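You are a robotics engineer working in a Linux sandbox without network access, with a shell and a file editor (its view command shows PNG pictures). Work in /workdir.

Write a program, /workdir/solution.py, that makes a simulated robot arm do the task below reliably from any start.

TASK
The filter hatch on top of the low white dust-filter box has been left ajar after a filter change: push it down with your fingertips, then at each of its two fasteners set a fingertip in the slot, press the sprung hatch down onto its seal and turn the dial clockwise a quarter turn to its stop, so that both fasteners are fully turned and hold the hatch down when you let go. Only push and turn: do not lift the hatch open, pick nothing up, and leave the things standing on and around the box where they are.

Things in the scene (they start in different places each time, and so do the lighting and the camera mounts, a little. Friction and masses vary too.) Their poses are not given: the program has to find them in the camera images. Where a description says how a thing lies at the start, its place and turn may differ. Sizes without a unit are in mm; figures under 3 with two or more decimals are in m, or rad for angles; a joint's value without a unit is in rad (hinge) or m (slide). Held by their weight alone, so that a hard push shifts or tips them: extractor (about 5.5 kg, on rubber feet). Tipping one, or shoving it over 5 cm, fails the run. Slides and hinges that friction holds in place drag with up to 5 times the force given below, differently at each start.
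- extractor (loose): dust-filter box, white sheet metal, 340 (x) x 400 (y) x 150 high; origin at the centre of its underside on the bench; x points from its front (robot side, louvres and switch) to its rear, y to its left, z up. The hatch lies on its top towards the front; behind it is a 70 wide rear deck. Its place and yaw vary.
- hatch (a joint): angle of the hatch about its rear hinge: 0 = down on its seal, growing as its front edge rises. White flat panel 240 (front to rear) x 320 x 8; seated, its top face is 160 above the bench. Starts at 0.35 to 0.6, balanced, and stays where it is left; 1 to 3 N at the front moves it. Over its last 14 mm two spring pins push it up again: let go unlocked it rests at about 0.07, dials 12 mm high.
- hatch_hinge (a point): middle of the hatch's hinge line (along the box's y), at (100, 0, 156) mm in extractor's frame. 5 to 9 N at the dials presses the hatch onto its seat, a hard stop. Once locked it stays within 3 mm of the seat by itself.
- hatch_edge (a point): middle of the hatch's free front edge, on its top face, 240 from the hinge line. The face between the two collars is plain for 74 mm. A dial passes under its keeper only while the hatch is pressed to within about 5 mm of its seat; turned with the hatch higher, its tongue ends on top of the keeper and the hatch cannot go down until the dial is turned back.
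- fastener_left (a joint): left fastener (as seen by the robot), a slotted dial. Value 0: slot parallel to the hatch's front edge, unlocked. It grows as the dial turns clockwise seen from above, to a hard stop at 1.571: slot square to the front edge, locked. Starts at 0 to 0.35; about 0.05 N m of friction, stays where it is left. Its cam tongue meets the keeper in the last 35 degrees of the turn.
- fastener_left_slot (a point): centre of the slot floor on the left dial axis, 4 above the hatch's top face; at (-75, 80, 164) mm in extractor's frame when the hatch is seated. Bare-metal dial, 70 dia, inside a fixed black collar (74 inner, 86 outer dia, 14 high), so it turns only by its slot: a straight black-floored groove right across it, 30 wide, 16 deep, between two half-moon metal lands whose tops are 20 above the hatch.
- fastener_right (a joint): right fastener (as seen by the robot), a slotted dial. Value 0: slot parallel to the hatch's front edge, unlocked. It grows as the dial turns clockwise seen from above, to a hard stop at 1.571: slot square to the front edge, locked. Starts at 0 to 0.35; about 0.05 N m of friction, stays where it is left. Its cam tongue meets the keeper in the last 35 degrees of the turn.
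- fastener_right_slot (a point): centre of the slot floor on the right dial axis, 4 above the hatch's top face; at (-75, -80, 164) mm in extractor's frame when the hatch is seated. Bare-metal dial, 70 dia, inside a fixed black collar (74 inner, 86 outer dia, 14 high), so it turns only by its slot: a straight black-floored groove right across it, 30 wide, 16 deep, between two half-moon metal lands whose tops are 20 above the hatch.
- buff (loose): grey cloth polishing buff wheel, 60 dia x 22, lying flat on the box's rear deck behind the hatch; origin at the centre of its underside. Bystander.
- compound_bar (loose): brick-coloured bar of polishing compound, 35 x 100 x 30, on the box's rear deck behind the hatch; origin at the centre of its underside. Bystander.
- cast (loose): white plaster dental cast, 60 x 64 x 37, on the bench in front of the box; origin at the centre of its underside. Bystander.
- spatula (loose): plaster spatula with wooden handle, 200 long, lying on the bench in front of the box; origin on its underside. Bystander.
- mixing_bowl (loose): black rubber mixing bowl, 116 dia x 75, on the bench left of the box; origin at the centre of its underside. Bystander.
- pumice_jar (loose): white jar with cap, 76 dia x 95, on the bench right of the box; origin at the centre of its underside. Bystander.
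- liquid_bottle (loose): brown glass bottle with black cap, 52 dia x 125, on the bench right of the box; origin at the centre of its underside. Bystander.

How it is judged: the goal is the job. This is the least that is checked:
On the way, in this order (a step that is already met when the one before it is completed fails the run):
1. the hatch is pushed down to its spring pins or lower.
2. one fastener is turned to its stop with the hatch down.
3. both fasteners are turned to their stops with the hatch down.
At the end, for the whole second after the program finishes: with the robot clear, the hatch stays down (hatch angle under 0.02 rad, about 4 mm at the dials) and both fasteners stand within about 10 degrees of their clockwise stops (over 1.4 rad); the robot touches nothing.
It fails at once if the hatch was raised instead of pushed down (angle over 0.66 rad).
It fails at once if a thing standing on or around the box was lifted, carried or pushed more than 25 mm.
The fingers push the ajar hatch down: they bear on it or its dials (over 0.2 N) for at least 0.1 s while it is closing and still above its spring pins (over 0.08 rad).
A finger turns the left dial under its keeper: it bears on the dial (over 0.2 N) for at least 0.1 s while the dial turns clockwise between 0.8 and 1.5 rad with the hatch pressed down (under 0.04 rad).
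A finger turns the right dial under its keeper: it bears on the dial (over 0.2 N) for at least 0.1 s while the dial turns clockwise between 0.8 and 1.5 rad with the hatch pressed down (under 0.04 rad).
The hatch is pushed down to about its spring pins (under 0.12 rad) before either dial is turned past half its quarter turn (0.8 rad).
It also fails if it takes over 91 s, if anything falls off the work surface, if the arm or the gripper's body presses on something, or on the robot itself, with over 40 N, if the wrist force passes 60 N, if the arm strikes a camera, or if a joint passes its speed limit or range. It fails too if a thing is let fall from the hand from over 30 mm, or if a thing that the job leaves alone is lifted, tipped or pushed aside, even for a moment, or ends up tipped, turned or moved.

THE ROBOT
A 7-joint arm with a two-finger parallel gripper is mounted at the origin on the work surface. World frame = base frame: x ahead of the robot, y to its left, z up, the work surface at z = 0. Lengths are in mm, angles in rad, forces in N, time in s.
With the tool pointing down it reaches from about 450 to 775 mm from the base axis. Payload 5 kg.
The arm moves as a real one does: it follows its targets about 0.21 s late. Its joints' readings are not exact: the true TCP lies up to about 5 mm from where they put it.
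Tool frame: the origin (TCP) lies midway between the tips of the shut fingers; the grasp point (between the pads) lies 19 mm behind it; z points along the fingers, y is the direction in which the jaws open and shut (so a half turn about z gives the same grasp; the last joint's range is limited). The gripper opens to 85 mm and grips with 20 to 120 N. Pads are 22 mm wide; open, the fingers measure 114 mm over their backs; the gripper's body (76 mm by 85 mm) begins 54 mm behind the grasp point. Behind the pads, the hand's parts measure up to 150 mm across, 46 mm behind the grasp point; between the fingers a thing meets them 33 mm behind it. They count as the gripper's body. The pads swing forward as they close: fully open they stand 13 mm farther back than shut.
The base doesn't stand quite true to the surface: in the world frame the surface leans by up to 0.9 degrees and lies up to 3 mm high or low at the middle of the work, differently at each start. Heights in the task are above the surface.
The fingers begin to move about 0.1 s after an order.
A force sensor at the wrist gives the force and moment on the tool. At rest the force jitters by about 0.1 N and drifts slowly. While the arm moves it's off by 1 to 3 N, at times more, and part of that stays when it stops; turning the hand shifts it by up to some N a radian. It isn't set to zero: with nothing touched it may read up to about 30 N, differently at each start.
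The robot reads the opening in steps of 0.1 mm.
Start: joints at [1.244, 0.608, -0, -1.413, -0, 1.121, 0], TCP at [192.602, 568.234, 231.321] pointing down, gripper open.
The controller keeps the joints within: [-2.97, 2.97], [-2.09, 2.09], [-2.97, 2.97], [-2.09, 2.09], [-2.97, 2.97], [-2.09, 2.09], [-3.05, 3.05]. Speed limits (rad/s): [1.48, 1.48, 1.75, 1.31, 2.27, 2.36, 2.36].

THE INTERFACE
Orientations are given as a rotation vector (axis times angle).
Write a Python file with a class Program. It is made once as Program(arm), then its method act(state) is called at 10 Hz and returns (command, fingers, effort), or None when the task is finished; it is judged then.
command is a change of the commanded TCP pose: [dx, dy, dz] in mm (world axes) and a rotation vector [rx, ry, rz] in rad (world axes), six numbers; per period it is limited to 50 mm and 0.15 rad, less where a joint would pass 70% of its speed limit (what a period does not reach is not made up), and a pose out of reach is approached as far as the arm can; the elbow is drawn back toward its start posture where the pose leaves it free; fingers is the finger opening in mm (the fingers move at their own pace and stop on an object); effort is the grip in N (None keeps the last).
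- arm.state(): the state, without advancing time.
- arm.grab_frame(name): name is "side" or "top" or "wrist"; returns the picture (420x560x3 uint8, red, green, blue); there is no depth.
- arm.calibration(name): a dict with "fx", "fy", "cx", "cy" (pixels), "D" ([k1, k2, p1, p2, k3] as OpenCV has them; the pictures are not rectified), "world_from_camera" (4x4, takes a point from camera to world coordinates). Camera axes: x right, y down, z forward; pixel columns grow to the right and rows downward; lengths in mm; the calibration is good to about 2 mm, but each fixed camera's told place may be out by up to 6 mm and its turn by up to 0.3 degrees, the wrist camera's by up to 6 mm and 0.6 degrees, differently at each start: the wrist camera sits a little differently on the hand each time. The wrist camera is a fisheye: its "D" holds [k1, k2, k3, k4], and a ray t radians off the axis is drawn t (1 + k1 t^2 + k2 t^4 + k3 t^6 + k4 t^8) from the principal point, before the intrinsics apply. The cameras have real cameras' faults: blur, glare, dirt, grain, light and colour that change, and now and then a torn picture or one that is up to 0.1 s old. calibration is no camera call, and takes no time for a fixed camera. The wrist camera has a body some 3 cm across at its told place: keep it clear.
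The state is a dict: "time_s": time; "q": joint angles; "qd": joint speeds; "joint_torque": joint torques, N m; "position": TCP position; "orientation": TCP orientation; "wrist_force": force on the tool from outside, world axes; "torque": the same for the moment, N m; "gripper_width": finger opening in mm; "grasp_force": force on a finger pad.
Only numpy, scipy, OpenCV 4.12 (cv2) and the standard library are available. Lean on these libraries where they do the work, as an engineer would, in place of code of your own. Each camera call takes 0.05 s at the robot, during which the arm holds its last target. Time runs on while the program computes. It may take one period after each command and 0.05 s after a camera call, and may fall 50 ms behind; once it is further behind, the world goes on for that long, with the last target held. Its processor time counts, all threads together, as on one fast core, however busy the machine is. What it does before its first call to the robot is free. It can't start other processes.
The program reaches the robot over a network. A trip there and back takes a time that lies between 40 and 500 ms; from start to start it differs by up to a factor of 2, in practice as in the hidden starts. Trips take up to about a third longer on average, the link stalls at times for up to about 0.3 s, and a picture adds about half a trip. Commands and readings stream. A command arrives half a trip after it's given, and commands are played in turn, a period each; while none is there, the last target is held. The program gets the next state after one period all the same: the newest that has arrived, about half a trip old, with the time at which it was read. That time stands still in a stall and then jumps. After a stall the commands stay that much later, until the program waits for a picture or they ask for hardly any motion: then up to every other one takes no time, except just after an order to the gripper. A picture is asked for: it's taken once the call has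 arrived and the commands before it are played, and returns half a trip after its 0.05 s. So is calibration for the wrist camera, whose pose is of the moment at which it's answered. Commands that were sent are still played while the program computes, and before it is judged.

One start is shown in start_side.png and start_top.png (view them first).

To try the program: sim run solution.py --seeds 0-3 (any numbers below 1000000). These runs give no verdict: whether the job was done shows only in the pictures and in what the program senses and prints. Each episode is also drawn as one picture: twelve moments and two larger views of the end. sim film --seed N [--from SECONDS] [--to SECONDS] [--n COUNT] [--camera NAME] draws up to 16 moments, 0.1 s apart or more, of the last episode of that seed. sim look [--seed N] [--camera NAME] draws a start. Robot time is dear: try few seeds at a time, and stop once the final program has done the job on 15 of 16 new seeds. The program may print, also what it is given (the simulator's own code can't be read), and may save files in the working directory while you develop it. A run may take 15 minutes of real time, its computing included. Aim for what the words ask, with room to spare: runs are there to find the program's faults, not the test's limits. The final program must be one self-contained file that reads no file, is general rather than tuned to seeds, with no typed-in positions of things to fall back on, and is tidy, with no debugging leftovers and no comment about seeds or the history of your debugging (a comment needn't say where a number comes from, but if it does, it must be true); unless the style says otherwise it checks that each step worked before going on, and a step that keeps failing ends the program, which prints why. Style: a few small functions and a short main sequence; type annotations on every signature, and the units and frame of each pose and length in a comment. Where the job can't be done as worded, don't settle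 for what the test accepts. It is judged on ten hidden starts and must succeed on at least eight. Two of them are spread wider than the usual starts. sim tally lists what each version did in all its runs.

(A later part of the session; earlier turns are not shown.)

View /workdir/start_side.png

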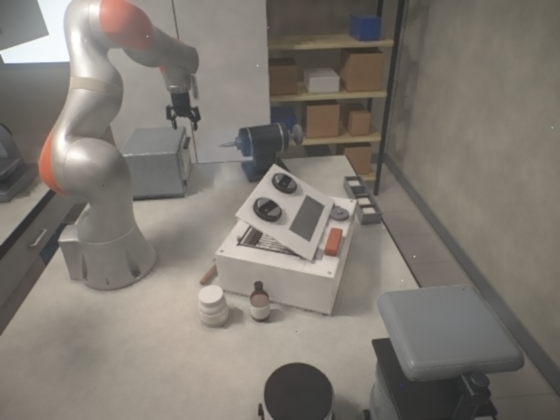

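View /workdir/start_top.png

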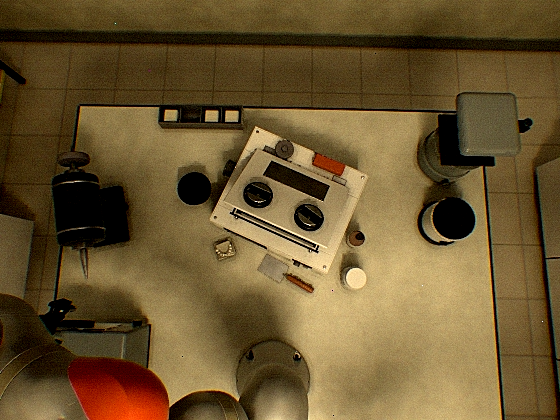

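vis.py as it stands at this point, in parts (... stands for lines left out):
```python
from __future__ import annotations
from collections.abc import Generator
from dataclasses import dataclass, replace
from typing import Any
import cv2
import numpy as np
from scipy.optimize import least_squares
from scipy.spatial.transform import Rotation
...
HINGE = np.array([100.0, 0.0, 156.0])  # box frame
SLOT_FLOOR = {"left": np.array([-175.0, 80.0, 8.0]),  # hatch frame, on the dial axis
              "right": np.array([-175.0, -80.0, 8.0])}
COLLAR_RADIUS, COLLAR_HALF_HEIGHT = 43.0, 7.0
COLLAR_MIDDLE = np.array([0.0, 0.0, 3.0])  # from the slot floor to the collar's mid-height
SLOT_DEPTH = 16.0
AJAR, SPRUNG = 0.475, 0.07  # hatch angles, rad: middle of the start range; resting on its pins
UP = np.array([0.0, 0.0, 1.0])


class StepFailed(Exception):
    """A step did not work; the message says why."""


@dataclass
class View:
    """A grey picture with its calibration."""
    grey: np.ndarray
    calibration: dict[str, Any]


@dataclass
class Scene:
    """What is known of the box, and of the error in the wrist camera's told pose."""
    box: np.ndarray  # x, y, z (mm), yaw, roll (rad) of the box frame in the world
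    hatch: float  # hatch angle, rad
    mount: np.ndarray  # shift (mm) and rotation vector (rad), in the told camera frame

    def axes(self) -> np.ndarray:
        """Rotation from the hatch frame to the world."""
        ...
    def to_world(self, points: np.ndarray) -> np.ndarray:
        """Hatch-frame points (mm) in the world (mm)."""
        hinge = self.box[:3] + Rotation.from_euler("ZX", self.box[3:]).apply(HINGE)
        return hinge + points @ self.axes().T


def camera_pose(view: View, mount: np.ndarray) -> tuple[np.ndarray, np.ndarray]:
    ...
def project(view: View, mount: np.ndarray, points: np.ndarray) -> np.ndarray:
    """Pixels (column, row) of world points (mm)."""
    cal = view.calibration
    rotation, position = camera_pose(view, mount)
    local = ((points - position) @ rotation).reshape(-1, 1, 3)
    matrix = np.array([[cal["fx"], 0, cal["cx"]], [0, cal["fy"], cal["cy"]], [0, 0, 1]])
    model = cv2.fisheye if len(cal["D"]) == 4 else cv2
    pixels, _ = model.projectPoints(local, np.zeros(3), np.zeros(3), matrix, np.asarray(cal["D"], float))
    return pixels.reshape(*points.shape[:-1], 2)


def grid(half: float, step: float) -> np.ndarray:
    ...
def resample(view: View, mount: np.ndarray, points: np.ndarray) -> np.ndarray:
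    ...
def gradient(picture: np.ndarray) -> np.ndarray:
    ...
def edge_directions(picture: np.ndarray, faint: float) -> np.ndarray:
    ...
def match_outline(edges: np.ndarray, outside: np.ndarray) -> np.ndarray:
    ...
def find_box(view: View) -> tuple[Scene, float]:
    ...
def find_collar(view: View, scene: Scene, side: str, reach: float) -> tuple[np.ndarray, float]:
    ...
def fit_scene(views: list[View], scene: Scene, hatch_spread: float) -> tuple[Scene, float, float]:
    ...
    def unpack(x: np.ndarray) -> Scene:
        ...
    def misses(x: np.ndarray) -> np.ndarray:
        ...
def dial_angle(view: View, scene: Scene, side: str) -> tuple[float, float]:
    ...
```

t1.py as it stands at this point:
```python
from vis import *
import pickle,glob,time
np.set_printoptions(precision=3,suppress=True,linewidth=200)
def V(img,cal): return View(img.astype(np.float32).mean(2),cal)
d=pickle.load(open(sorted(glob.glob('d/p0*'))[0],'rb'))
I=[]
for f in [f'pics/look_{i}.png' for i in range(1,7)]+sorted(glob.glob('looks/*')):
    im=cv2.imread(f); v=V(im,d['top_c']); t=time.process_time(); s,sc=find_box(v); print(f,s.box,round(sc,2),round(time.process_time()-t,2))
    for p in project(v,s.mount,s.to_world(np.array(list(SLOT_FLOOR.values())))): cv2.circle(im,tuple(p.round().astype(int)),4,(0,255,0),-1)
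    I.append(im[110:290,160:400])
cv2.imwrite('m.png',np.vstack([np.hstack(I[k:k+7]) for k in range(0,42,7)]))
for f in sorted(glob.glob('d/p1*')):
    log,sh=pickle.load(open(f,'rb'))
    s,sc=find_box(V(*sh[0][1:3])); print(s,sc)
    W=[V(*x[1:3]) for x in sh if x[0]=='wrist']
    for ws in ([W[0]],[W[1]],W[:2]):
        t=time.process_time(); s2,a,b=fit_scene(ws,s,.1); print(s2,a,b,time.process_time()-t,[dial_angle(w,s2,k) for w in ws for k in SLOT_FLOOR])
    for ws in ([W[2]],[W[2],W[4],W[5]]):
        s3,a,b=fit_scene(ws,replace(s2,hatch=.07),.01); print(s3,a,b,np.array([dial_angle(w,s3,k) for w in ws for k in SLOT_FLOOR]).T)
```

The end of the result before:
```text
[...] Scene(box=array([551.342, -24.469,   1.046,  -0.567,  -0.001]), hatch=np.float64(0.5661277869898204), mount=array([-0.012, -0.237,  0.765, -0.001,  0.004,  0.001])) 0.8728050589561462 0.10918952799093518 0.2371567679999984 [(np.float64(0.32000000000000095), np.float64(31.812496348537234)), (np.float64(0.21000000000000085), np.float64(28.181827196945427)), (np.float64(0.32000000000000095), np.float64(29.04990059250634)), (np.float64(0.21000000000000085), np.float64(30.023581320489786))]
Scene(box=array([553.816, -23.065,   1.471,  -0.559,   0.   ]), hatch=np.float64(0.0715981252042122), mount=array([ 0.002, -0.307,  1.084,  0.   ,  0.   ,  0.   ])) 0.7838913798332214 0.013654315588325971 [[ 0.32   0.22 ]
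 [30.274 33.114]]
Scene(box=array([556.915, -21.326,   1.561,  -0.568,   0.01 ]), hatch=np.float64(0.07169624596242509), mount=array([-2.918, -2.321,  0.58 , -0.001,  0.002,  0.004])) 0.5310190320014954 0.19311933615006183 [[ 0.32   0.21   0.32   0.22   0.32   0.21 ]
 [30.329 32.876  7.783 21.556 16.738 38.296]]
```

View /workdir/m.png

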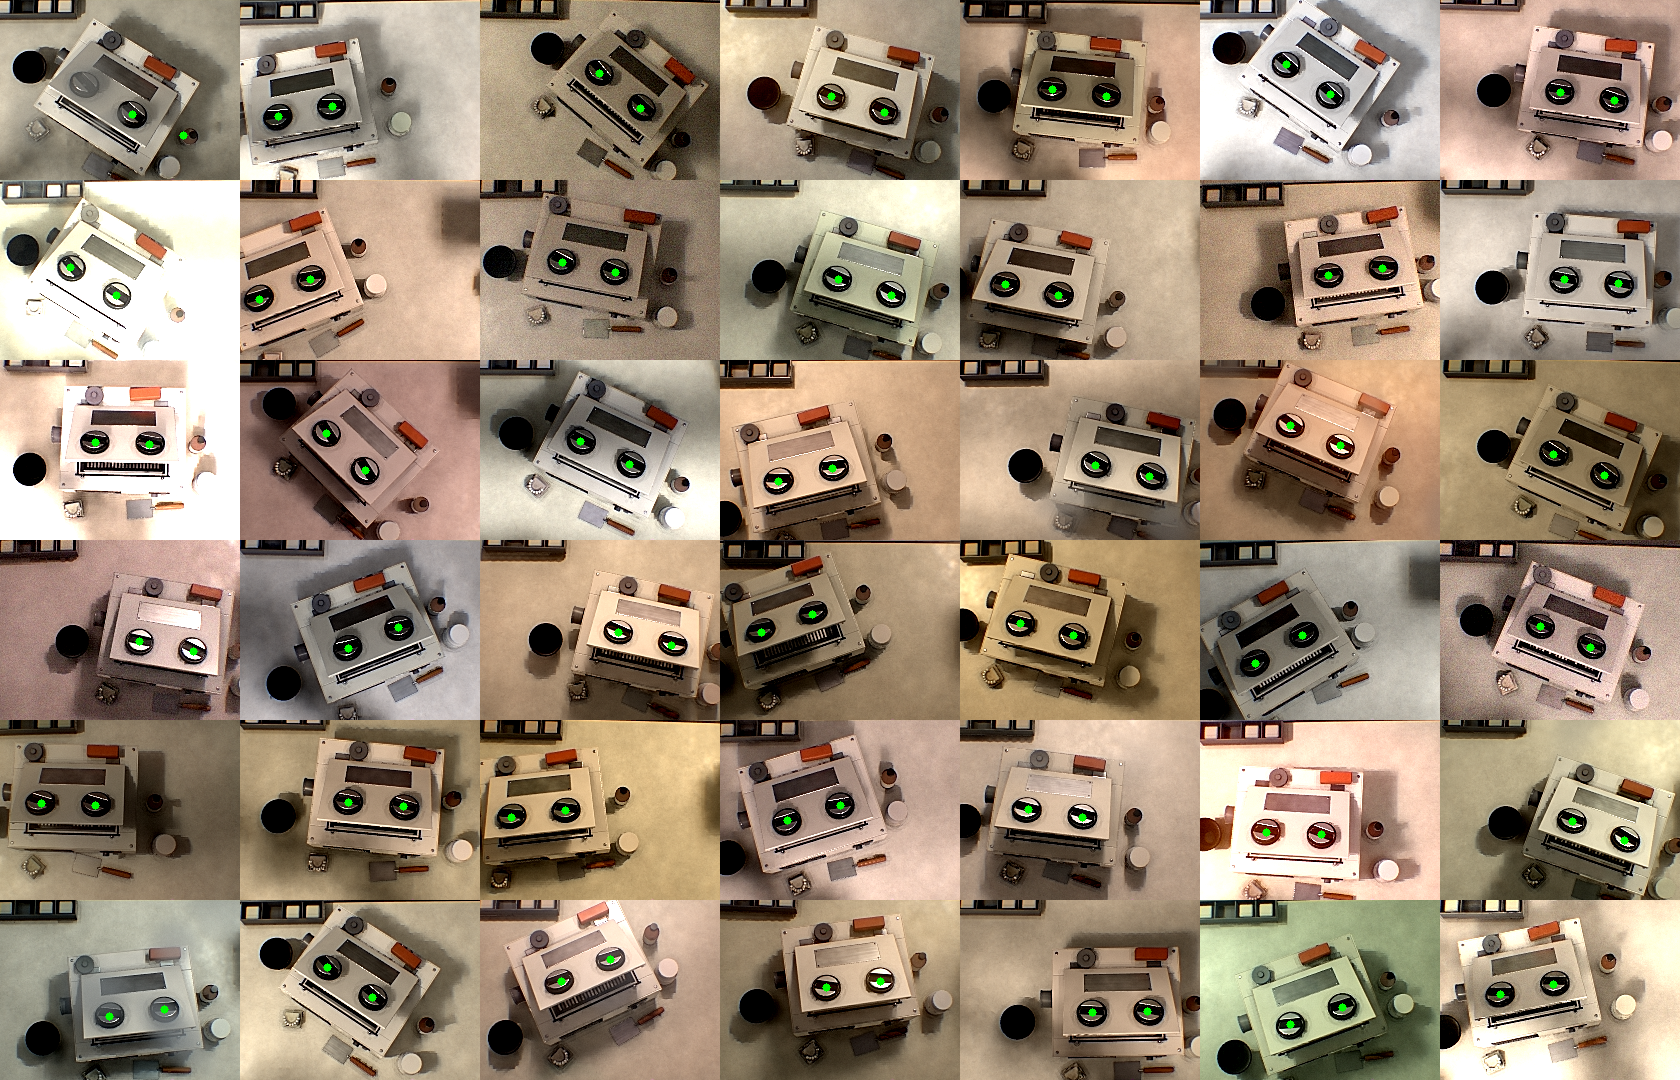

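```bash
cd /workdir; cat > solution.py <<'E'
"""Push the filter hatch down and lock its two quarter-turn fasteners.

The top camera finds the hatch's two black collars; the wrist camera then measures the
dials, and its own mounting error, from several turns of the hand.  Heights and stops are
found by touch.  A dial is turned with both fingertips spread along its slot.

Lengths are in mm, angles in rad, forces in N.  The tool always points down; its yaw is
the direction of its x axis (the wrist camera's side) about world z.
"""
from __future__ import annotations

from collections.abc import Generator
from dataclasses import dataclass, replace
from typing import Any, TypeVar

import cv2
import numpy as np
from scipy.optimize import least_squares
from scipy.spatial.transform import Rotation

T = TypeVar("T")
Command = tuple[np.ndarray, float, float]  # pose change (mm, rad; world axes), opening (mm), grip (N)
Steps = Generator[Command, None, T]  # yields one command a period, then returns a result

# Box frame: origin at the centre of its underside, x to the rear, y to the left, z up.
# Hatch frame: origin at the middle of the hinge line, parallel to the box frame when seated.
HINGE = np.array([100.0, 0.0, 156.0])  # mm, box frame
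SLOT_FLOOR = {"left": np.array([-175.0, 80.0, 8.0]),  # mm, hatch frame, on the dial axis
              "right": np.array([-175.0, -80.0, 8.0])}
COLLAR = {side: floor + [0, 0, 3] for side, floor in SLOT_FLOOR.items()}  # mm, hatch frame, mid-height
BETWEEN_COLLARS = (COLLAR["left"] + COLLAR["right"]) / 2  # mm, hatch frame
PUSH_POINT = np.array([-185.0, 0.0, 4.0])  # mm, hatch frame, on the plain face between the collars
COLLAR_RADIUS, COLLAR_HALF_HEIGHT, SLOT_DEPTH = 43.0, 7.0, 16.0  # mm
AJAR, SPRUNG = 0.475, 0.07  # rad, hatch angle: middle of the start range; resting on its pins
DIAL_STOP, DIAL_LOCKED = np.pi / 2, 1.48  # rad, dial value: at its stop; least accepted as there
UP = np.array([0.0, 0.0, 1.0])

PERIOD = 0.1  # s
GRIP = 60.0  # N
TRAVEL_HEIGHT, SURVEY_HEIGHT = 370.0, 285.0  # mm, world z of the TCP: over the hatch ajar; down
SLOT_OPENING = 36.0  # mm, spreads the fingertips along the slot, inside the collar
TIP_SETBACK = 1.5  # mm, how far the fingertips stand behind the TCP at that opening
CREEP, APPROACH = 3.0, 25.0  # mm/s: where a hard stop may be met; elsewhere on the way down
SEAT_FORCE = 13.0  # N, more than the spring pins resist with
STOP_TORQUE = 0.9  # N m, more than a dial and its cam resist with
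FORCE_LIMIT = 35.0  # N, ends a move
ATTEMPTS = 3


class StepFailed(Exception):
    """A step did not work; the message says why."""


# ---------------------------------------------------------------- seeing

@dataclass
class View:
    """A grey picture with its calibration."""
    grey: np.ndarray
    calibration: dict[str, Any]


@dataclass
class Scene:
    """What is known of the box, and of the error in the wrist camera's told pose."""
    box: np.ndarray  # x, y, z (mm), yaw, roll (rad) of the box frame in the world
    hatch: float  # rad, hatch angle
    mount: np.ndarray  # shift (mm) and rotation vector (rad), in the told camera frame

    @property
    def yaw(self) -> float:
        """Direction (rad, about world z) from the box's front to its rear."""
        return self.box[3]

    def axes(self) -> np.ndarray:
        """Rotation matrix from the hatch frame to the world."""
        return Rotation.from_euler("ZXY", [*self.box[3:], self.hatch]).as_matrix()

    def to_world(self, points: np.ndarray) -> np.ndarray:
        """Hatch-frame points (mm) in the world (mm)."""
        hinge = self.box[:3] + Rotation.from_euler("ZX", self.box[3:]).apply(HINGE)
        return hinge + points @ self.axes().T


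def take_view(arm: Any, camera: str) -> View:
    """The median of three pictures, which drops grain and a torn frame."""
    frames = [arm.grab_frame(camera).mean(axis=2, dtype=np.float32) for _ in range(3)]
    return View(np.median(frames, axis=0), arm.calibration(camera))


def camera_pose(view: View, mount: np.ndarray) -> tuple[np.ndarray, np.ndarray]:
    """Camera rotation matrix and position (mm) in the world, corrected by the mount error."""
    told = np.asarray(view.calibration["world_from_camera"])
    return (told[:3, :3] @ Rotation.from_rotvec(mount[3:]).as_matrix(),
            told[:3, 3] + told[:3, :3] @ mount[:3])


def project(view: View, mount: np.ndarray, points: np.ndarray) -> np.ndarray:
    """Pixels (column, row) of world points (mm)."""
    cal = view.calibration
    rotation, position = camera_pose(view, mount)
    local = ((points - position) @ rotation).reshape(-1, 1, 3)
    matrix = np.array([[cal["fx"], 0, cal["cx"]], [0, cal["fy"], cal["cy"]], [0, 0, 1]])
    lens = cv2.fisheye if len(cal["D"]) == 4 else cv2
    pixels, _ = lens.projectPoints(local, np.zeros(3), np.zeros(3), matrix, np.asarray(cal["D"], float))
    return pixels.reshape(*points.shape[:-1], 2)


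def grid(half: float, step: float = 1.0) -> np.ndarray:
    """Square grid of points (mm) about the origin in the plane z = 0; x grows with the row."""
    ticks = np.arange(-half, half + step / 2, step)
    return np.stack(np.meshgrid(ticks, ticks, [0.0], indexing="ij"), axis=-1)[:, :, 0]


def gradient(picture: np.ndarray) -> np.ndarray:
    """Change per cell from row to row and from column to column."""
    return np.dstack(np.gradient(picture)).astype(np.float32)


def contrast_at(view: View, mount: np.ndarray, points: np.ndarray) -> np.ndarray:
    """Gradient of the picture's log brightness over a grid of world points (mm)."""
    pixels = project(view, mount, points).astype(np.float32)
    patch = cv2.remap(view.grey, pixels, None, cv2.INTER_LINEAR, borderMode=cv2.BORDER_REPLICATE)
    return gradient(np.log(cv2.GaussianBlur(patch, (0, 0), 0.7) + 20))


def match_outline(contrast: np.ndarray, outside: np.ndarray) -> np.ndarray:
    """Score (-1 to 1) of a dark shape at each place; `outside` is its signed distance in cells.

    Gradients are scaled to about unit length first, so glare and shade matter little.
    """
    edges = contrast / np.sqrt((contrast ** 2).sum(axis=2, keepdims=True) + 0.04 ** 2)
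    template = gradient(np.clip(outside, -0.8, 0.8))
    return cv2.matchTemplate(edges, template, cv2.TM_CCORR) / np.linalg.norm(template, axis=2).sum()


def box_candidates(view: View) -> list[Scene]:
    """Rough box poses, best first, from pairs of dark rings in the top picture."""
    step, half = 4.0, 132.0  # mm: cell size; half the template's width
    level = Scene(np.zeros(5), AJAR, np.zeros(6))
    rotation, eye = camera_pose(view, level.mount)
    middle = eye + rotation[:, 2] * (level.to_world(BETWEEN_COLLARS)[2] - eye[2]) / rotation[2, 2]
    plane = middle + grid(520, step)  # mm, world, at the collars' height
    contrast = contrast_at(view, level.mount, plane)
    margin, matches = round(half / step), []
    for yaw in np.radians(np.arange(-87, 88, 3)):
        cells = grid(half, step) @ Rotation.from_euler("z", yaw).as_matrix()
        radius = np.hypot(cells[..., 0] / 0.95, abs(cells[..., 1]) - COLLAR["left"][1])
        _, score, _, (column, row) = cv2.minMaxLoc(match_outline(contrast, (radius - COLLAR_RADIUS) / step))
        scene = replace(level, box=np.array([0, 0, 0, yaw, 0]))
        scene.box[:3] = plane[row + margin, column + margin] - scene.to_world(BETWEEN_COLLARS)
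        matches.append((score, scene))
    distinct: list[Scene] = []
    for score, scene in sorted(matches, key=lambda match: -match[0]):
        if score > 0.5 and all(np.linalg.norm(scene.box[:2] - other.box[:2]) > 40 for other in distinct):
            distinct.append(scene)
    return distinct


def find_collar(view: View, scene: Scene, side: str, reach: float) -> tuple[np.ndarray, float]:
    """Pixel and score of a collar's centre, sought within `reach` mm of where it should be."""
    centre, half = COLLAR[side], 56.0  # mm, hatch frame
    contrast = contrast_at(view, scene.mount, scene.to_world(centre + grid(half + reach)))
    cells = grid(half)
    radius = np.linalg.norm(cells, axis=2)
    eye = (camera_pose(view, scene.mount)[1] - scene.to_world(centre)) @ scene.axes()
    slant = abs(cells @ eye / np.maximum(radius, 1) - COLLAR_RADIUS) / eye[2]  # widens the outline
    scores = match_outline(contrast, radius - COLLAR_RADIUS - COLLAR_HALF_HEIGHT * slant)
    weights = np.maximum(scores - 0.85 * scores.max(), 1e-12)
    shift = np.average(grid(reach).reshape(-1, 3), axis=0, weights=weights.ravel())
    return project(view, scene.mount, scene.to_world(centre + shift)), scores.max()


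def fit_scene(views: list[View], guess: Scene, hatch_known: bool) -> Scene:
    """Fit the scene to the collars in wrist pictures.

    With the hatch angle known, the box's height and the camera mount are fitted;
    otherwise those are trusted and the collars' height gives the angle.
    """
    prior = np.r_[guess.box, guess.hatch, guess.mount]
    spread = (np.r_[100, 100, 10, 1, 0.012, 0.001, [3.5] * 3, [0.007] * 3] if hatch_known
              else np.r_[100, 100, 0.1, 1, 0.002, 1, [0.1] * 3, [0.0005] * 3])
    collars = np.array(list(COLLAR.values()))

    def unpack(x: np.ndarray) -> Scene:
        return Scene(x[:5], x[5], x[6:])

    def misses(x: np.ndarray) -> np.ndarray:
        return np.ravel([project(view, x[6:], unpack(x).to_world(collars)) for view in views] - seen)

    fitted = prior
    for reach in (32, 12, 6):
        found = [[find_collar(view, unpack(fitted), side, reach) for side in COLLAR] for view in views]
        seen = np.array([[pixel for pixel, _ in pair] for pair in found])
        fitted = least_squares(lambda x: np.r_[misses(x) / 0.3, (x - prior) / spread], fitted, x_scale=spread).x
    score, miss = min(score for pair in found for _, score in pair), abs(misses(fitted)).max()
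    if score < 0.45 or miss > 2.0:
        raise StepFailed(f"the collars are not seen clearly (score {score:.2f}, misfit {miss:.1f} px)")
    return unpack(fitted)


def dial_value(view: View, scene: Scene, side: str) -> float:
    """A fastener's value (rad): the direction in which the edges on its dial line up."""
    half = 32.0  # mm
    cells = grid(half)
    lands = scene.to_world(SLOT_FLOOR[side] + SLOT_DEPTH * UP + cells)
    inside = np.linalg.norm(cells, axis=2) < half - 2
    places, contrast = cells[inside][:, :2], contrast_at(view, scene.mount, lands)[inside]

    def alignment(value: float) -> float:
        across = np.array([np.cos(value), -np.sin(value)])
        profile, _ = np.histogram(places @ across, 256, (-half, half), weights=contrast @ across)
        return (cv2.GaussianBlur(profile, (0, 0), 3) ** 2).sum()

    return max(np.arange(-0.4, 2.0, 0.01), key=alignment)


# ---------------------------------------------------------------- moving

def heading(yaw: float) -> np.ndarray:
    """Level unit vector (world) in the direction `yaw` (rad)."""
    return np.array([np.cos(yaw), np.sin(yaw), 0.0])


def at_height(point: np.ndarray, z: float) -> np.ndarray:
    """The world point (mm) straight above or below `point` at height `z` (mm)."""
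    return np.array([point[0], point[1], z])


class Hand:
    """The commanded tool pose, the newest state and the tared wrist load."""

    def __init__(self, arm: Any) -> None:
        self.arm = arm
        self.state = arm.state()
        self.fresh = True  # false while the link stalls
        self.position = np.array(self.state["position"], float)  # mm, world, commanded TCP
        self.rotation = Rotation.from_rotvec(self.state["orientation"])  # tool to world, commanded
        x_axis = self.rotation.apply([1, 0, 0])
        self.yaw = np.arctan2(x_axis[1], x_axis[0])  # rad, commanded, not wrapped
        self.opening = 0.0  # mm
        self.zero = self.reading()

    def update(self, state: dict[str, Any]) -> None:
        """Take in the newest state."""
        self.fresh = state["time_s"] > self.state["time_s"]
        self.state = state

    def reading(self) -> np.ndarray:
        """Raw wrist force (N, world axes) and moment about world z (N m)."""
        return np.r_[self.state["wrist_force"], self.state["torque"][2]]

    def load(self) -> np.ndarray:
        """The reading less its value at the last tare."""
        return self.reading() - self.zero

    def measured_yaw(self) -> float:
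        """The tool's yaw (rad) as the joints read it."""
        lag = Rotation.from_rotvec(self.state["orientation"]) * self.rotation.inv()
        return self.yaw + lag.as_rotvec()[2]

    def command(self, position: np.ndarray, yaw: float) -> Command:
        """The command that sets the target to a world position (mm) and yaw (rad)."""
        rotation = Rotation.from_euler("ZX", [yaw, np.pi])
        change = np.r_[position - self.position, (rotation * self.rotation.inv()).as_rotvec()]
        self.position, self.rotation, self.yaw = np.array(position, float), rotation, yaw
        return change, self.opening, GRIP

    def hold(self) -> Command:
        """The command that keeps the target."""
        return np.zeros(6), self.opening, GRIP

    def move(self, position: np.ndarray, yaw: float, speed: float = 220.0) -> Steps[None]:
        """Move smoothly through free space to a world position (mm), at a mean `speed` (mm/s)."""
        start, start_yaw = self.position, self.yaw
        duration = max(np.linalg.norm(position - start) / speed, abs(yaw - start_yaw) / 0.85, 0.3)
        for phase in np.linspace(0, np.pi, int(np.ceil(duration / PERIOD)) + 1)[1:]:
            share = (1 - np.cos(phase)) / 2
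            yield self.command(start + share * (position - start), start_yaw + share * (yaw - start_yaw))

    def settle(self) -> Steps[None]:
        """Wait, touching nothing, until the arm rests; then take its pose as the target and tare."""
        readings = []
        for period in range(30):
            yield self.hold()
            if period >= 3 and self.fresh and abs(self.state["qd"]).max() < 0.012:
                readings.append(self.reading())
                if len(readings) == 2:
                    self.zero = np.mean(readings, axis=0)
                    self.yaw = self.measured_yaw()
                    self.position = np.array(self.state["position"], float)
                    self.rotation = Rotation.from_rotvec(self.state["orientation"])
                    return
        raise StepFailed("the arm does not come to rest")


def look(hand: Hand, scene: Scene, height: float, turn: float = 0.0) -> Steps[View]:
    """A wrist picture of both collars from world z `height` (mm), turned `turn` rad from the box."""
    yaw = scene.yaw + turn
    behind = scene.to_world(BETWEEN_COLLARS) - 50 * heading(yaw)  # keeps the fingers out of the way
    yield from hand.move(at_height(behind, height), yaw)
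    yield from hand.settle()
    return take_view(hand.arm, "wrist")


def descend(hand: Hand, goal: np.ndarray, speed: float) -> Steps[bool]:
    """Move to a world position (mm) at `speed` (mm/s); true if it stopped on something hard."""
    while (distance := np.linalg.norm(goal - hand.position)) > 1e-6:
        if hand.load()[2] > SEAT_FORCE:
            yield hand.command(at_height(hand.position, hand.state["position"][2]), hand.yaw)
            return True
        stride = min(speed * PERIOD, distance) if hand.fresh else 0.0
        yield hand.command(hand.position + (goal - hand.position) * stride / distance, hand.yaw)
    return False


def press(hand: Hand, seat: np.ndarray, legs: list[tuple[float, float]]) -> Steps[float]:
    """Go down over `seat` (mm, world) by legs of (mm above it, mm/s) until something hard is met.

    Returns how far above `seat` (mm) that was.
    """
    for height, speed in legs:
        if (yield from descend(hand, seat + height * UP, speed)):
            return hand.position[2] - seat[2]
    raise StepFailed("the fingertips did not meet the hatch's seat")


# ---------------------------------------------------------------- the job

def locate_box(hand: Hand) -> Steps[Scene]:
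    """Find the box with the top camera and confirm it with the wrist camera."""
    yield from hand.move(at_height(hand.position, TRAVEL_HEIGHT), hand.yaw)
    for _ in range(2):
        for candidate in box_candidates(take_view(hand.arm, "top"))[:ATTEMPTS]:
            view = yield from look(hand, candidate, TRAVEL_HEIGHT)
            try:
                scene = fit_scene([view], candidate, hatch_known=False)
            except StepFailed as why:
                print(f"not the hatch: {why}")
                continue
            if 0.2 < scene.hatch < 0.75:
                return scene
    raise StepFailed("the hatch was not found")


def push_hatch_down(hand: Hand, scene: Scene) -> Steps[float]:
    """Push the hatch along its arc onto its seat; returns the seated face's world z (mm)."""
    arc = [replace(scene, hatch=angle).to_world(PUSH_POINT) for angle in np.linspace(scene.hatch, 0.1, 4)]
    seat = replace(scene, hatch=0.0).to_world(PUSH_POINT)
    hand.opening = 0.0
    yield from hand.move(at_height(arc[0], TRAVEL_HEIGHT - 30), scene.yaw)
    yield from hand.move(arc[0] + 30 * UP, scene.yaw)
    yield from hand.settle()
    for point in arc[1:]:
        if (yield from descend(hand, point, 45.0)):
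            raise StepFailed("the hatch is blocked above its spring pins")
    face = seat[2] + (yield from press(hand, seat, [(10, APPROACH), (-12, CREEP)]))
    yield from hand.move(hand.position + 15 * UP, hand.yaw, APPROACH)
    yield from hand.move(at_height(hand.position, SURVEY_HEIGHT - 40), hand.yaw)
    return face


def survey(hand: Hand, scene: Scene, turns: list[float],
           hatch_known: bool) -> Steps[tuple[Scene, dict[str, float]]]:
    """Measure the scene and both dials' values (rad) from the given turns (rad) of the hand."""
    for attempt in range(ATTEMPTS):
        views = []
        for turn in turns:
            views.append((yield from look(hand, scene, SURVEY_HEIGHT + 20 * attempt, turn)))
        try:
            fitted = fit_scene(views, scene, hatch_known)
        except StepFailed as why:
            print(f"looking again: {why}")
            continue
        return fitted, {side: np.median([dial_value(view, fitted, side) for view in views]) for side in COLLAR}
    raise StepFailed("the dials cannot be measured")


def turn_to_stop(hand: Hand, stop_yaw: float) -> Steps[None]:
    """Turn clockwise, pressing and giving way sideways, until the dial stops near `stop_yaw` (rad)."""
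    rate, start = 0.0, hand.position
    while hand.load()[3] < STOP_TORQUE:
        force = hand.load()[:3]
        if np.linalg.norm(force) > FORCE_LIMIT or np.linalg.norm(hand.position - start) > 5:
            raise StepFailed("the fingers are forced off the dial's axis")
        if hand.yaw < stop_yaw - 0.35:
            raise StepFailed("the dial's stop was not felt")
        if not hand.fresh:
            yield hand.hold()
            continue
        rate = min(rate + 0.15, np.clip(0.12 + 2 * (hand.yaw - stop_yaw - 0.05), 0.12, 0.6))  # rad/s
        excess = force - np.clip(force, [-3, -3, SEAT_FORCE - 2], [3, 3, SEAT_FORCE + 2])
        yield hand.command(hand.position + [0.02, 0.02, 0.008] * excess, hand.yaw - rate * PERIOD)
    yield hand.command(hand.position, hand.measured_yaw() + 0.01)


def lock_dial(hand: Hand, scene: Scene, side: str, value: float, face: float) -> Steps[None]:
    """Set the fingertips in a dial's slot, press the hatch onto its seat and turn to the stop.

    `value` is the dial's present value (rad), `face` the seated hatch face's world z (mm).
    """
    seated = replace(scene, hatch=0.0)
    seat = seated.to_world(SLOT_FLOOR[side])  # mm, world: the TCP when pressing on the slot floor
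    seat[2] += face - seated.to_world(PUSH_POINT)[2] - TIP_SETBACK
    unlocked_yaw = scene.yaw
    if np.arctan2(seat[1], seat[0]) - scene.yaw > 1.0:  # the last joint would run out of range
        unlocked_yaw += np.pi
    hand.opening = SLOT_OPENING
    yield from hand.move(seat + 50 * UP, unlocked_yaw - value)
    yield from hand.settle()
    try:
        # Creep past the height of the lands too, in case the fingertips miss the slot.
        legs = [(SLOT_DEPTH + 4, APPROACH), (SLOT_DEPTH - 3, CREEP), (4, APPROACH), (-5, CREEP)]
        short = yield from press(hand, seat, legs)
        if short > 3.5:
            raise StepFailed(f"the fingertips stopped {short:.0f} mm above the seat")
        yield from turn_to_stop(hand, unlocked_yaw - DIAL_STOP)
    except StepFailed as why:
        print(f"{side} dial: {why}")
    yield from hand.move(hand.position + 6 * UP, hand.yaw, 12.0)
    yield from hand.move(hand.position + 50 * UP, hand.yaw + 0.05, 80.0)


def close_and_lock(hand: Hand) -> Steps[None]:
    """The main sequence."""
    scene = yield from locate_box(hand)
    face = yield from push_hatch_down(hand, scene)
    scene, values = yield from survey(hand, replace(scene, hatch=SPRUNG), [0.7, 0.0, -0.7], hatch_known=True)
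    for _ in range(ATTEMPTS):
        for side, value in values.items():
            if value < DIAL_LOCKED:
                yield from lock_dial(hand, scene, side, value, face)
        scene, values = yield from survey(hand, scene, [-0.7], hatch_known=False)
        report = f"hatch at {scene.hatch:.3f} rad, dials at {values['left']:.2f} and {values['right']:.2f} rad"
        if min(values.values()) >= DIAL_LOCKED:
            if scene.hatch > 0.03:
                raise StepFailed(f"the fasteners do not hold the hatch down: {report}")
            print(f"locked: {report}")
            return
    raise StepFailed(f"a fastener does not reach its stop: {report}")


class Program:
    """Runs the main sequence, one command a period."""

    def __init__(self, arm: Any) -> None:
        self.hand = Hand(arm)
        self.steps = close_and_lock(self.hand)

    def act(self, state: dict[str, Any]) -> Command | None:
        """The next command, or None when the job is done or given up."""
        self.hand.update(state)
        try:
            return next(self.steps, None)
        except StepFailed as why:
            print(f"giving up: {why}")
            return None
E
cat > dbg_tail.py <<'E'

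import pickle as _p, sys as _s
_LOG=[]; _VIEWS=[]; _FITS=[]
_tv=take_view
def take_view(arm,camera):
    v=_tv(arm,camera); _VIEWS.append((camera,v.grey.astype(np.uint8),v.calibration)); return v
_fs=fit_scene
def fit_scene(views,guess,hatch_known):
    s=_fs(views,guess,hatch_known)
    f=[find_collar(v,s,k,6) for v in views for k in COLLAR]
    m=max(abs(find_collar(v,s,k,6)[0]-project(v,s.mount,s.to_world(COLLAR[k]))).max() for v in views for k in COLLAR)
    np.set_printoptions(precision=3,suppress=True,linewidth=200)
    print('fit',s.box,round(s.hatch,3),s.mount,'score %.2f miss %.2f'%(min(x[1] for x in f),m),np.array([dial_value(v,s,k) for v in views for k in COLLAR]))
    _FITS.append((s.box,s.hatch,s.mount)); return s
_pr=press
def press(hand,seat,legs):
    r=yield from _pr(hand,seat,legs); print('press t=%.1f short %.2f'%(hand.state['time_s'],r),hand.load()); return r
_tt=turn_to_stop
def turn_to_stop(hand,stop_yaw):
    p=hand.position.copy(); L=[]
    for c in _tt(hand,stop_yaw):
        L.append(np.r_[hand.load(),hand.measured_yaw()-stop_yaw]); yield c
    L=np.array(L); print('turn t=%.1f over %.3f'%(hand.state['time_s'],stop_yaw-hand.yaw),'shift',hand.position-p,'maxlat %.1f fz %.1f..%.1f'%(np.hypot(L[:,0],L[:,1]).max(),L[:,2].min(),L[:,2].max()),'tz before stop %.2f'%L[L[:,4]>0.03,3].max(),'q7 %.2f'%hand.state['q'][6])
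_P=Program
class Program(_P):
    def act(self,state):
        c=super().act(state); h=self.hand
        g=self.steps; names=[]
        while g is not None and getattr(g,'gi_code',None): names.append(g.gi_code.co_name); g=g.gi_yieldfrom
        _LOG.append((state,h.position.copy(),h.yaw,h.measured_yaw(),h.load(),'/'.join(names[1:])))
        if c is None:
            b=_FITS[0][0] if _FITS else [0,0]
            n=f'/workdir/d/r_{b[0]:.0f}_{b[1]:.0f}.pkl'; print(n); _p.dump((_LOG,_VIEWS,_FITS),open(n,'wb'))
        return c
E
cat > t2.py <<'E'
from solution import *
import pickle,glob,time
np.set_printoptions(precision=3,suppress=True,linewidth=200)
def V(img,cal): return View(img.astype(np.float32).mean(2),cal)
d=pickle.load(open(sorted(glob.glob('d/p0*'))[0],'rb'))
for f in [f'pics/look_{i}.png' for i in range(1,4)]:
    t=time.process_time(); print([c.box for c in box_candidates(V(cv2.imread(f),d['top_c']))],time.process_time()-t)
for f in sorted(glob.glob('d/p1*')):
    log,sh=pickle.load(open(f,'rb'))
    W=[V(*x[1:3]) for x in sh if x[0]=='wrist']
    for c in box_candidates(V(*sh[0][1:3])):
        try: s=fit_scene([W[0]],c,False); print(s,[dial_value(W[0],s,k) for k in COLLAR])
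        except StepFailed as e: print(c.box,e)
E
python3 t2.py
```

```text
[array([ 495.07 , -140.878,    0.   ,   -0.419,    0.   ]), array([567.282,  -3.856,   0.   ,  -0.576,   0.   ]), array([411.368,  21.191,   0.   ,   1.361,   0.   ]), array([641.72 , 154.606,   0.   ,  -0.262,   0.   ]), array([572.483, -68.418,   0.   ,  -1.257,   0.   ]), array([666.146,  95.518,   0.   ,   1.047,   0.   ]), array([ 425.428, -126.521,    0.   ,   -1.152,    0.   ]), array([715.368, 226.211,   0.   ,  -1.361,   0.   ]), array([ 539.167, -119.011,    0.   ,    0.105,    0.   ]), array([547.497, 201.175,   0.   ,  -1.518,   0.   ])] 0.852011549
[array([542.338, 158.22 ,   0.   ,   0.209,   0.   ]), array([576.968,  11.336,   0.   ,   0.314,   0.   ]), array([496.084, 321.833,   0.   ,   0.367,   0.   ]), array([569.944, 198.829,   0.   ,  -1.309,   0.   ]), array([404.764, 165.728,   0.   ,  -1.414,   0.   ]), array([585.93 , 116.731,   0.   ,  -0.471,   0.   ]), array([453.428, -10.521,   0.   ,  -1.152,   0.   ]), array([883.368, 177.191,   0.   ,   1.361,   0.   ]), array([734.98 , 252.466,   0.   ,  -1.204,   0.   ]), array([491.07 , 135.122,   0.   ,  -0.419,   0.   ]), array([533.72 , -21.394,   0.   ,  -0.262,   0.   ]), array([812.084,  53.569,   0.   ,  -0.367,   0.   ])] 0.9024828809999996
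[array([ 586.448, -106.154,    0.   ,   -0.733,    0.   ]), array([685.93 ,  36.731,   0.   ,  -0.471,   0.   ]), array([694.448, -38.444,   0.   ,   0.733,   0.   ]), array([ 588.169, -164.458,    0.   ,    0.681,    0.   ]), array([ 468.689, -223.619,    0.   ,   -0.89 ,    0.   ]), array([603.497, 198.227,   0.   ,   1.518,   0.   ]), array([647.167, -97.588,   0.   ,  -0.105,   0.   ]), array([438.98 , -57.064,   0.   ,   1.204,   0.   ]), array([599.497,  97.175,   0.   ,  -1.518,   0.   ]), array([ 422.137, -190.618,    0.   ,   -1.466,    0.   ]), array([547.444, -56.299,   0.   ,   0.   ,   0.   ])] 0.8433374500000004
Scene(box=array([550.747, 150.961,  -0.   ,   0.177,   0.   ]), hatch=np.float64(0.4233828537443101), mount=array([-0.,  0., -0., -0., -0., -0.])) [np.float64(0.14000000000000046), np.float64(0.2800000000000006)]
[576.968  11.336   0.      0.314   0.   ] the collars are not seen clearly (score 0.05, misfit 0.0 px)
[496.084 321.833   0.      0.367   0.   ] the collars are not seen clearly (score 0.07, misfit 0.0 px)
[569.944 198.829   0.     -1.309   0.   ] the collars are not seen clearly (score 0.21, misfit 0.0 px)
[404.764 165.728   0.     -1.414   0.   ] the collars are not seen clearly (score 0.10, misfit 0.0 px)
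[585.93  116.731   0.     -0.471   0.   ] the collars are not seen clearly (score 0.13, misfit 0.0 px)
[503.282 163.257   0.      0.576   0.   ] the collars are not seen clearly (score 0.21, misfit 0.0 px)
[453.428 -10.521   0.     -1.152   0.   ] the collars are not seen clearly (score 0.27, misfit 0.0 px)
[883.368 177.191   0.      1.361   0.   ] the collars are not seen clearly (score 0.01, misfit 0.0 px)
[734.98  252.466   0.     -1.204   0.   ] the collars are not seen clearly (score 0.14, misfit 0.0 px)
[533.72  -21.394   0.     -0.262   0.   ] the collars are not seen clearly (score 0.09, misfit 0.0 px)
[812.084  53.569   0.     -0.367   0.   ] the collars are not seen clearly (score 0.10, misfit 0.0 px)
Scene(box=array([551.389, -22.588,   0.   ,  -0.566,   0.   ]), hatch=np.float64(0.5781975095004172), mount=array([-0., -0.,  0.,  0., -0., -0.])) [np.float64(0.3200000000000006), np.float64(0.21000000000000052)]
[ 496.854 -157.76     0.      -0.419    0.   ] the collars are not seen clearly (score 0.17, misfit 0.0 px)
[413.152   0.309   0.      1.361   0.   ] the collars are not seen clearly (score 0.19, misfit 0.0 px)
[576.765 -84.416   0.     -1.204   0.   ] the collars are not seen clearly (score 0.20, misfit 0.0 px)
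[663.931  78.636   0.      1.047   0.   ] the collars are not seen clearly (score 0.26, misfit 0.0 px)
[715.922 196.501   0.     -1.466   0.   ] the collars are not seen clearly (score 0.14, misfit 0.0 px)
[ 427.212 -143.402    0.      -1.152    0.   ] the collars are not seen clearly (score 0.14, misfit 0.0 px)
[ 544.606 -133.266    0.       0.157    0.   ] the collars are not seen clearly (score 0.12, misfit 0.0 px)
[669.159 156.171   0.     -0.052   0.   ] the collars are not seen clearly (score 0.01, misfit 0.0 px)
[720.372 241.886   0.     -0.942   0.   ] the collars are not seen clearly (score 0.06, misfit 0.0 px)
```

```bash
cd /workdir; python3 - <<'E'
s=open('solution.py').read()
a=s.index('def box_candidates'); b=s.index('def find_collar')
s=s[:a]+'''def box_candidates(view: View) -> list[Scene]:
    """Rough box poses, best first, from pairs of dark rings in the top picture."""
    step, half = 3.0, 54.0  # mm: cell size; half the template's width
    level = Scene(np.zeros(5), AJAR, np.zeros(6))
    rotation, eye = camera_pose(view, level.mount)
    middle = eye + rotation[:, 2] * (level.to_world(BETWEEN_COLLARS)[2] - eye[2]) / rotation[2, 2]
    plane = middle + grid(540, step)  # mm, world, at the collars' height
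    ring = (np.linalg.norm(grid(half, step), axis=2) - 0.97 * COLLAR_RADIUS) / step  # a little foreshortened
    scores = np.pad(match_outline(contrast_at(view, level.mount, plane), ring), round(half / step))
    peaks = (scores == cv2.dilate(scores, np.ones((15, 15)))) & (scores > 0.3)
    spacing = np.linalg.norm(COLLAR["left"] - COLLAR["right"])
    pairs = []
    for (left, left_score), (right, right_score) in permutations(zip(plane[peaks], scores[peaks]), 2):
        across = left - right
        if across[1] > 0 and abs(np.linalg.norm(across) - spacing) < 12:  # the box's front faces the robot
            scene = replace(level, box=np.array([0, 0, 0, np.arctan2(-across[0], across[1]), 0]))
            scene.box[:3] = (left + right) / 2 - scene.to_world(BETWEEN_COLLARS)
            pairs.append((left_score * right_score, scene))
    return [scene for _, scene in sorted(pairs, key=lambda pair: -pair[0])]


'''+s[b:]
s=s.replace("from typing","from itertools import permutations\nfrom typing")
open('solution.py','w').write(s)
E
sed 's/return \[scene for _, scene in sorted(pairs/return [(_, scene) for _, scene in sorted(pairs/' solution.py > s2.py
cat > t3.py <<'E'
from s2 import *
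import pickle,glob,time
np.set_printoptions(precision=2,suppress=True,linewidth=200)
def V(img,cal): return View(img.astype(np.float32).mean(2),cal)
d=pickle.load(open(sorted(glob.glob('d/p0*'))[0],'rb'))
for f in [f'pics/look_{i}.png' for i in range(1,7)]+sorted(glob.glob('looks/*')):
    t=time.process_time(); print(f,[('%.2f'%s,c.box[[0,1,3]]) for s,c in box_candidates(V(cv2.imread(f),d['top_c']))[:3]],'%.2f'%(time.process_time()-t))
E
python3 t3.py
```

```text
pics/look_1.png [('0.57', array([566.23,  -6.94,  -0.58])), ('0.50', array([ 493.7 , -140.58,   -0.41])), ('0.37', array([431.12,  38.74,   1.04]))] 0.23
pics/look_2.png [('0.86', array([540.57, 157.58,   0.19])), ('0.47', array([570.83, 199.67,  -1.32])), ('0.38', array([403.9 , 165.67,  -1.42]))] 0.18
pics/look_3.png [('0.76', array([ 588.46, -106.15,   -0.73])), ('0.50', array([695.58, -34.5 ,   0.76])), ('0.47', array([ 585.31, -173.02,    0.59]))] 0.18
pics/look_4.png [('0.86', array([558.89, -76.08,  -0.29])), ('0.60', array([490.66,  97.51,   1.05])), ('0.53', array([564.2 , 105.37,   0.22]))] 0.29
pics/look_5.png [('0.82', array([596.51, -17.42,  -0.13])), ('0.52', array([609.53, -26.25,  -0.31])), ('0.51', array([598.17, 159.5 ,   0.1 ]))] 0.23
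pics/look_6.png [('0.87', array([624.44,  -8.01,  -0.64])), ('0.51', array([607.14, 176.86,   0.84])), ('0.48', array([ 554.76, -136.46,   -0.36]))] 0.20
looks/top_10.png [('0.87', array([582.53, -99.85,  -0.19])), ('0.45', array([632.19,  35.26,   1.53])), ('0.42', array([464.74, -86.69,   1.12]))] 0.26
looks/top_11.png [('0.88', array([560.53,  35.54,  -0.57])), ('0.52', array([640.31, 182.56,  -0.43])), ('0.40', array([567.49, -27.57,  -1.27]))] 0.20
looks/top_12.png [('0.83', array([548.64, 224.67,   0.36])), ('0.47', array([447.03, 369.82,   0.87])), ('0.44', array([610.71,  86.1 ,   0.48]))] 0.21
looks/top_13.png [('0.87', array([612.15,   9.32,  -0.23])), ('0.37', array([661.62,  41.17,   0.42])), ('0.34', array([641.29, -44.04,  -0.89]))] 0.20
looks/top_14.png [('0.78', array([551.21, -96.18,  -0.3 ])), ('0.43', array([ 401.59, -102.84,    1.5 ])), ('0.40', array([569.71,  79.54,   0.1 ]))] 0.19
looks/top_15.png [('0.81', array([546.53, 119.15,  -0.19])), ('0.71', array([447.85, 275.23,   1.32])), ('0.50', array([571.17, 286.9 ,  -0.1 ]))] 0.19
looks/top_16.png [('0.77', array([ 595.12, -113.11,    0.11])), ('0.47', array([616.76,   6.71,   1.51])), ('0.45', array([ 637.65, -239.56,   -1.46]))] 0.17
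looks/top_17.png [('0.84', array([ 565.13, -110.89,   -0.11])), ('0.50', array([566.71,  58.54,   0.1 ])), ('0.47', array([ 449.39, -106.84,    1.16]))] 0.17
looks/top_18.png [('0.71', array([625.41, -23.17,  -0.04])), ('0.47', array([485.01, 153.66,  -0.69])), ('0.43', array([639.94, -17.14,   0.14]))] 0.19
looks/top_19.png [('0.85', array([583.14,  -8.05,  -0.8 ])), ('0.70', array([592.4 , 176.47,   0.7 ])), ('0.53', array([472.12,  61.48,   0.8 ]))] 0.20
looks/top_20.png [('0.83', array([590.1 , -52.93,  -0.46])), ('0.56', array([677.85,  62.7 ,   1.25])), ('0.56', array([554.68, 137.92,   0.8 ]))] 0.22
looks/top_21.png [('0.77', array([531.2 ,  96.37,   0.22])), ('0.64', array([381.65, 111.14,  -1.54])), ('0.45', array([576.08, -58.51,   0.34]))] 0.19
looks/top_22.png [('0.80', array([ 538.54, -150.14,   -0.24])), ('0.47', array([ 539.64, -282.41,    0.27])), ('0.46', array([533.43,  39.33,   0.28]))] 0.18
looks/top_23.png [('0.73', array([642.01, -19.52,  -0.42])), ('0.48', array([ 586.74, -159.1 ,   -0.33])), ('0.31', array([652.12, -88.52,   0.8 ]))] 0.20
looks/top_24.png [('0.72', array([552.98, -91.16,  -0.45])), ('0.52', array([ 510.81, -224.29,   -0.16])), ('0.47', array([496.01,  89.51,   1.03]))] 0.19
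looks/top_25.png [('0.85', array([ 551.17, -154.59,   -0.17])), ('0.47', array([ 438.77, -137.49,    1.07])), ('0.47', array([ 412.34, -170.21,    1.55]))] 0.21
looks/top_26.png [('0.84', array([575.64, -33.33,   0.36])), ('0.44', array([472.74, 117.81,   0.82])), ('0.40', array([596.24,  22.23,  -1.03]))] 0.23
looks/top_27.png [('0.73', array([ 574.43, -156.57,   -0.24])), ('0.37', array([ 587.86, -182.69,    1.43])), ('0.33', array([541.62,  48.23,  -0.42]))] 0.23
looks/top_28.png [('0.64', array([626.12, 157.35,   0.3 ])), ('0.43', array([449.24, 193.17,   1.03])), ('0.37', array([679.88,  19.7 ,  -1.51]))] 0.19
looks/top_29.png [('0.76', array([602.7 ,  70.55,  -0.26])), ('0.45', array([538.61, 427.62,   0.94])), ('0.43', array([454.02, -50.76,  -1.5 ]))] 0.16
looks/top_30.png [('0.75', array([542.22, 131.4 ,   0.52])), ('0.57', array([551.74, 171.65,  -1.06])), ('0.48', array([425.29, 268.44,   0.89]))] 0.18
looks/top_31.png [('0.77', array([580.85, -48.73,  -0.4 ])), ('0.43', array([ 470.29, -194.04,   -0.89])), ('0.38', array([ 542.46, -184.31,   -0.14]))] 0.22
looks/top_32.png [('0.68', array([625.41, 137.36,  -0.04])), ('0.50', array([620.94, -29.69,  -0.02])), ('0.43', array([659.86, 182.09,  -1.43]))] 0.22
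looks/top_33.png [('0.85', array([619.15, -67.29,  -0.11])), ('0.51', array([622.32, 108.31,   0.07])), ('0.49', array([ 628.25, -204.82,    0.26]))] 0.21
looks/top_34.png [('0.79', array([596.72, 170.95,   0.09])), ('0.45', array([487.22,  14.19,  -1.28])), ('0.41', array([616.37, 293.69,  -0.43]))] 0.21
looks/top_35.png [('0.90', array([591.96,  79.72,   0.28])), ('0.48', array([648.41, -52.56,   0.53])), ('0.47', array([493.25, 236.76,   0.84]))] 0.19
looks/top_36.png [('0.75', array([594.92,  53.92,  -0.14])), ('0.44', array([ 570.86, -106.99,   -0.15])), ('0.42', array([648.49, 167.98,   1.27]))] 0.19
looks/top_37.png [('0.76', array([535.31,  58.96,  -0.07])), ('0.40', array([414.87,  52.81,   1.29])), ('0.40', array([533.86, -91.83,   0.06]))] 0.18
looks/top_38.png [('0.77', array([ 536.87, -140.66,   -0.35])), ('0.50', array([557.52,  42.21,   0.13])), ('0.36', array([ 559.92, -190.99,   -0.93]))] 0.20
looks/top_39.png [('0.76', array([533.72, -57.05,   0.09])), ('0.42', array([ 415.16, -197.75,   -1.5 ])), ('0.40', array([567.8 ,   4.88,  -1.13]))] 0.21
looks/top_40.png [('0.80', array([616.65, -13.8 ,  -0.6 ])), ('0.64', array([692.21, 143.82,  -0.3 ])), ('0.48', array([ 528.59, -145.14,   -0.58]))] 0.21
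looks/top_41.png [('0.66', array([657.31,  51.24,   0.41])), ('0.45', array([438.31, 161.16,  -0.41])), ('0.42', array([410.94, 183.25,  -0.02]))] 0.20
looks/top_42.png [('0.82', array([619.12, -47.11,   0.11])), ('0.55', array([ 509.4 , -196.98,   -1.38])), ('0.44', array([628.49,  94.15,  -0.24]))] 0.20
looks/top_43.png [('0.84', array([ 535.44, -127.8 ,   -0.  ])), ('0.35', array([ 410.35, -270.97,   -1.44])), ('0.34', array([362.69, -61.26,   0.1 ]))] 0.21
looks/top_44.png [('0.84', array([523.56,  15.04,   0.34])), ('0.51', array([425.17, 166.91,   0.81])), ('0.47', array([ 462.59, -160.86,   -1.04]))] 0.20
looks/top_45.png [('0.75', array([606.57,  91.58,   0.19])), ('0.49', array([647.39, -50.68,   0.38])), ('0.48', array([523.01, 353.33,  -0.76]))] 0.20
```

```bash
cd /workdir; cat solution.py dbg_tail.py > dbg.py; time sim run dbg.py --seeds 0-1
```

```text
seed 0: ran (8.38 s, 0.05 s of it while the program computed)
  peaks (forces smoothed over 0.04 s; joint_speed as a share of its limit): {'wrist_N': 1.74, 'joint_speed': 0.35}
  printed:
    giving up: the arm does not come to rest
    /workdir/d/r_0_0.pkl
seed 1: ran (7.86 s)
  peaks (forces smoothed over 0.04 s; joint_speed as a share of its limit): {'wrist_N': 1.74, 'joint_speed': 0.35}
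  printed:
    giving up: the arm does not come to rest
    /workdir/d/r_0_0.pkl
seed 0 drawn, picture: /workdir/pics/film_6_0.png
seed 1 drawn, picture: /workdir/pics/film_6_1.png
2 run

real	0m37.988s
user	0m0.066s
sys	0m0.016s
```

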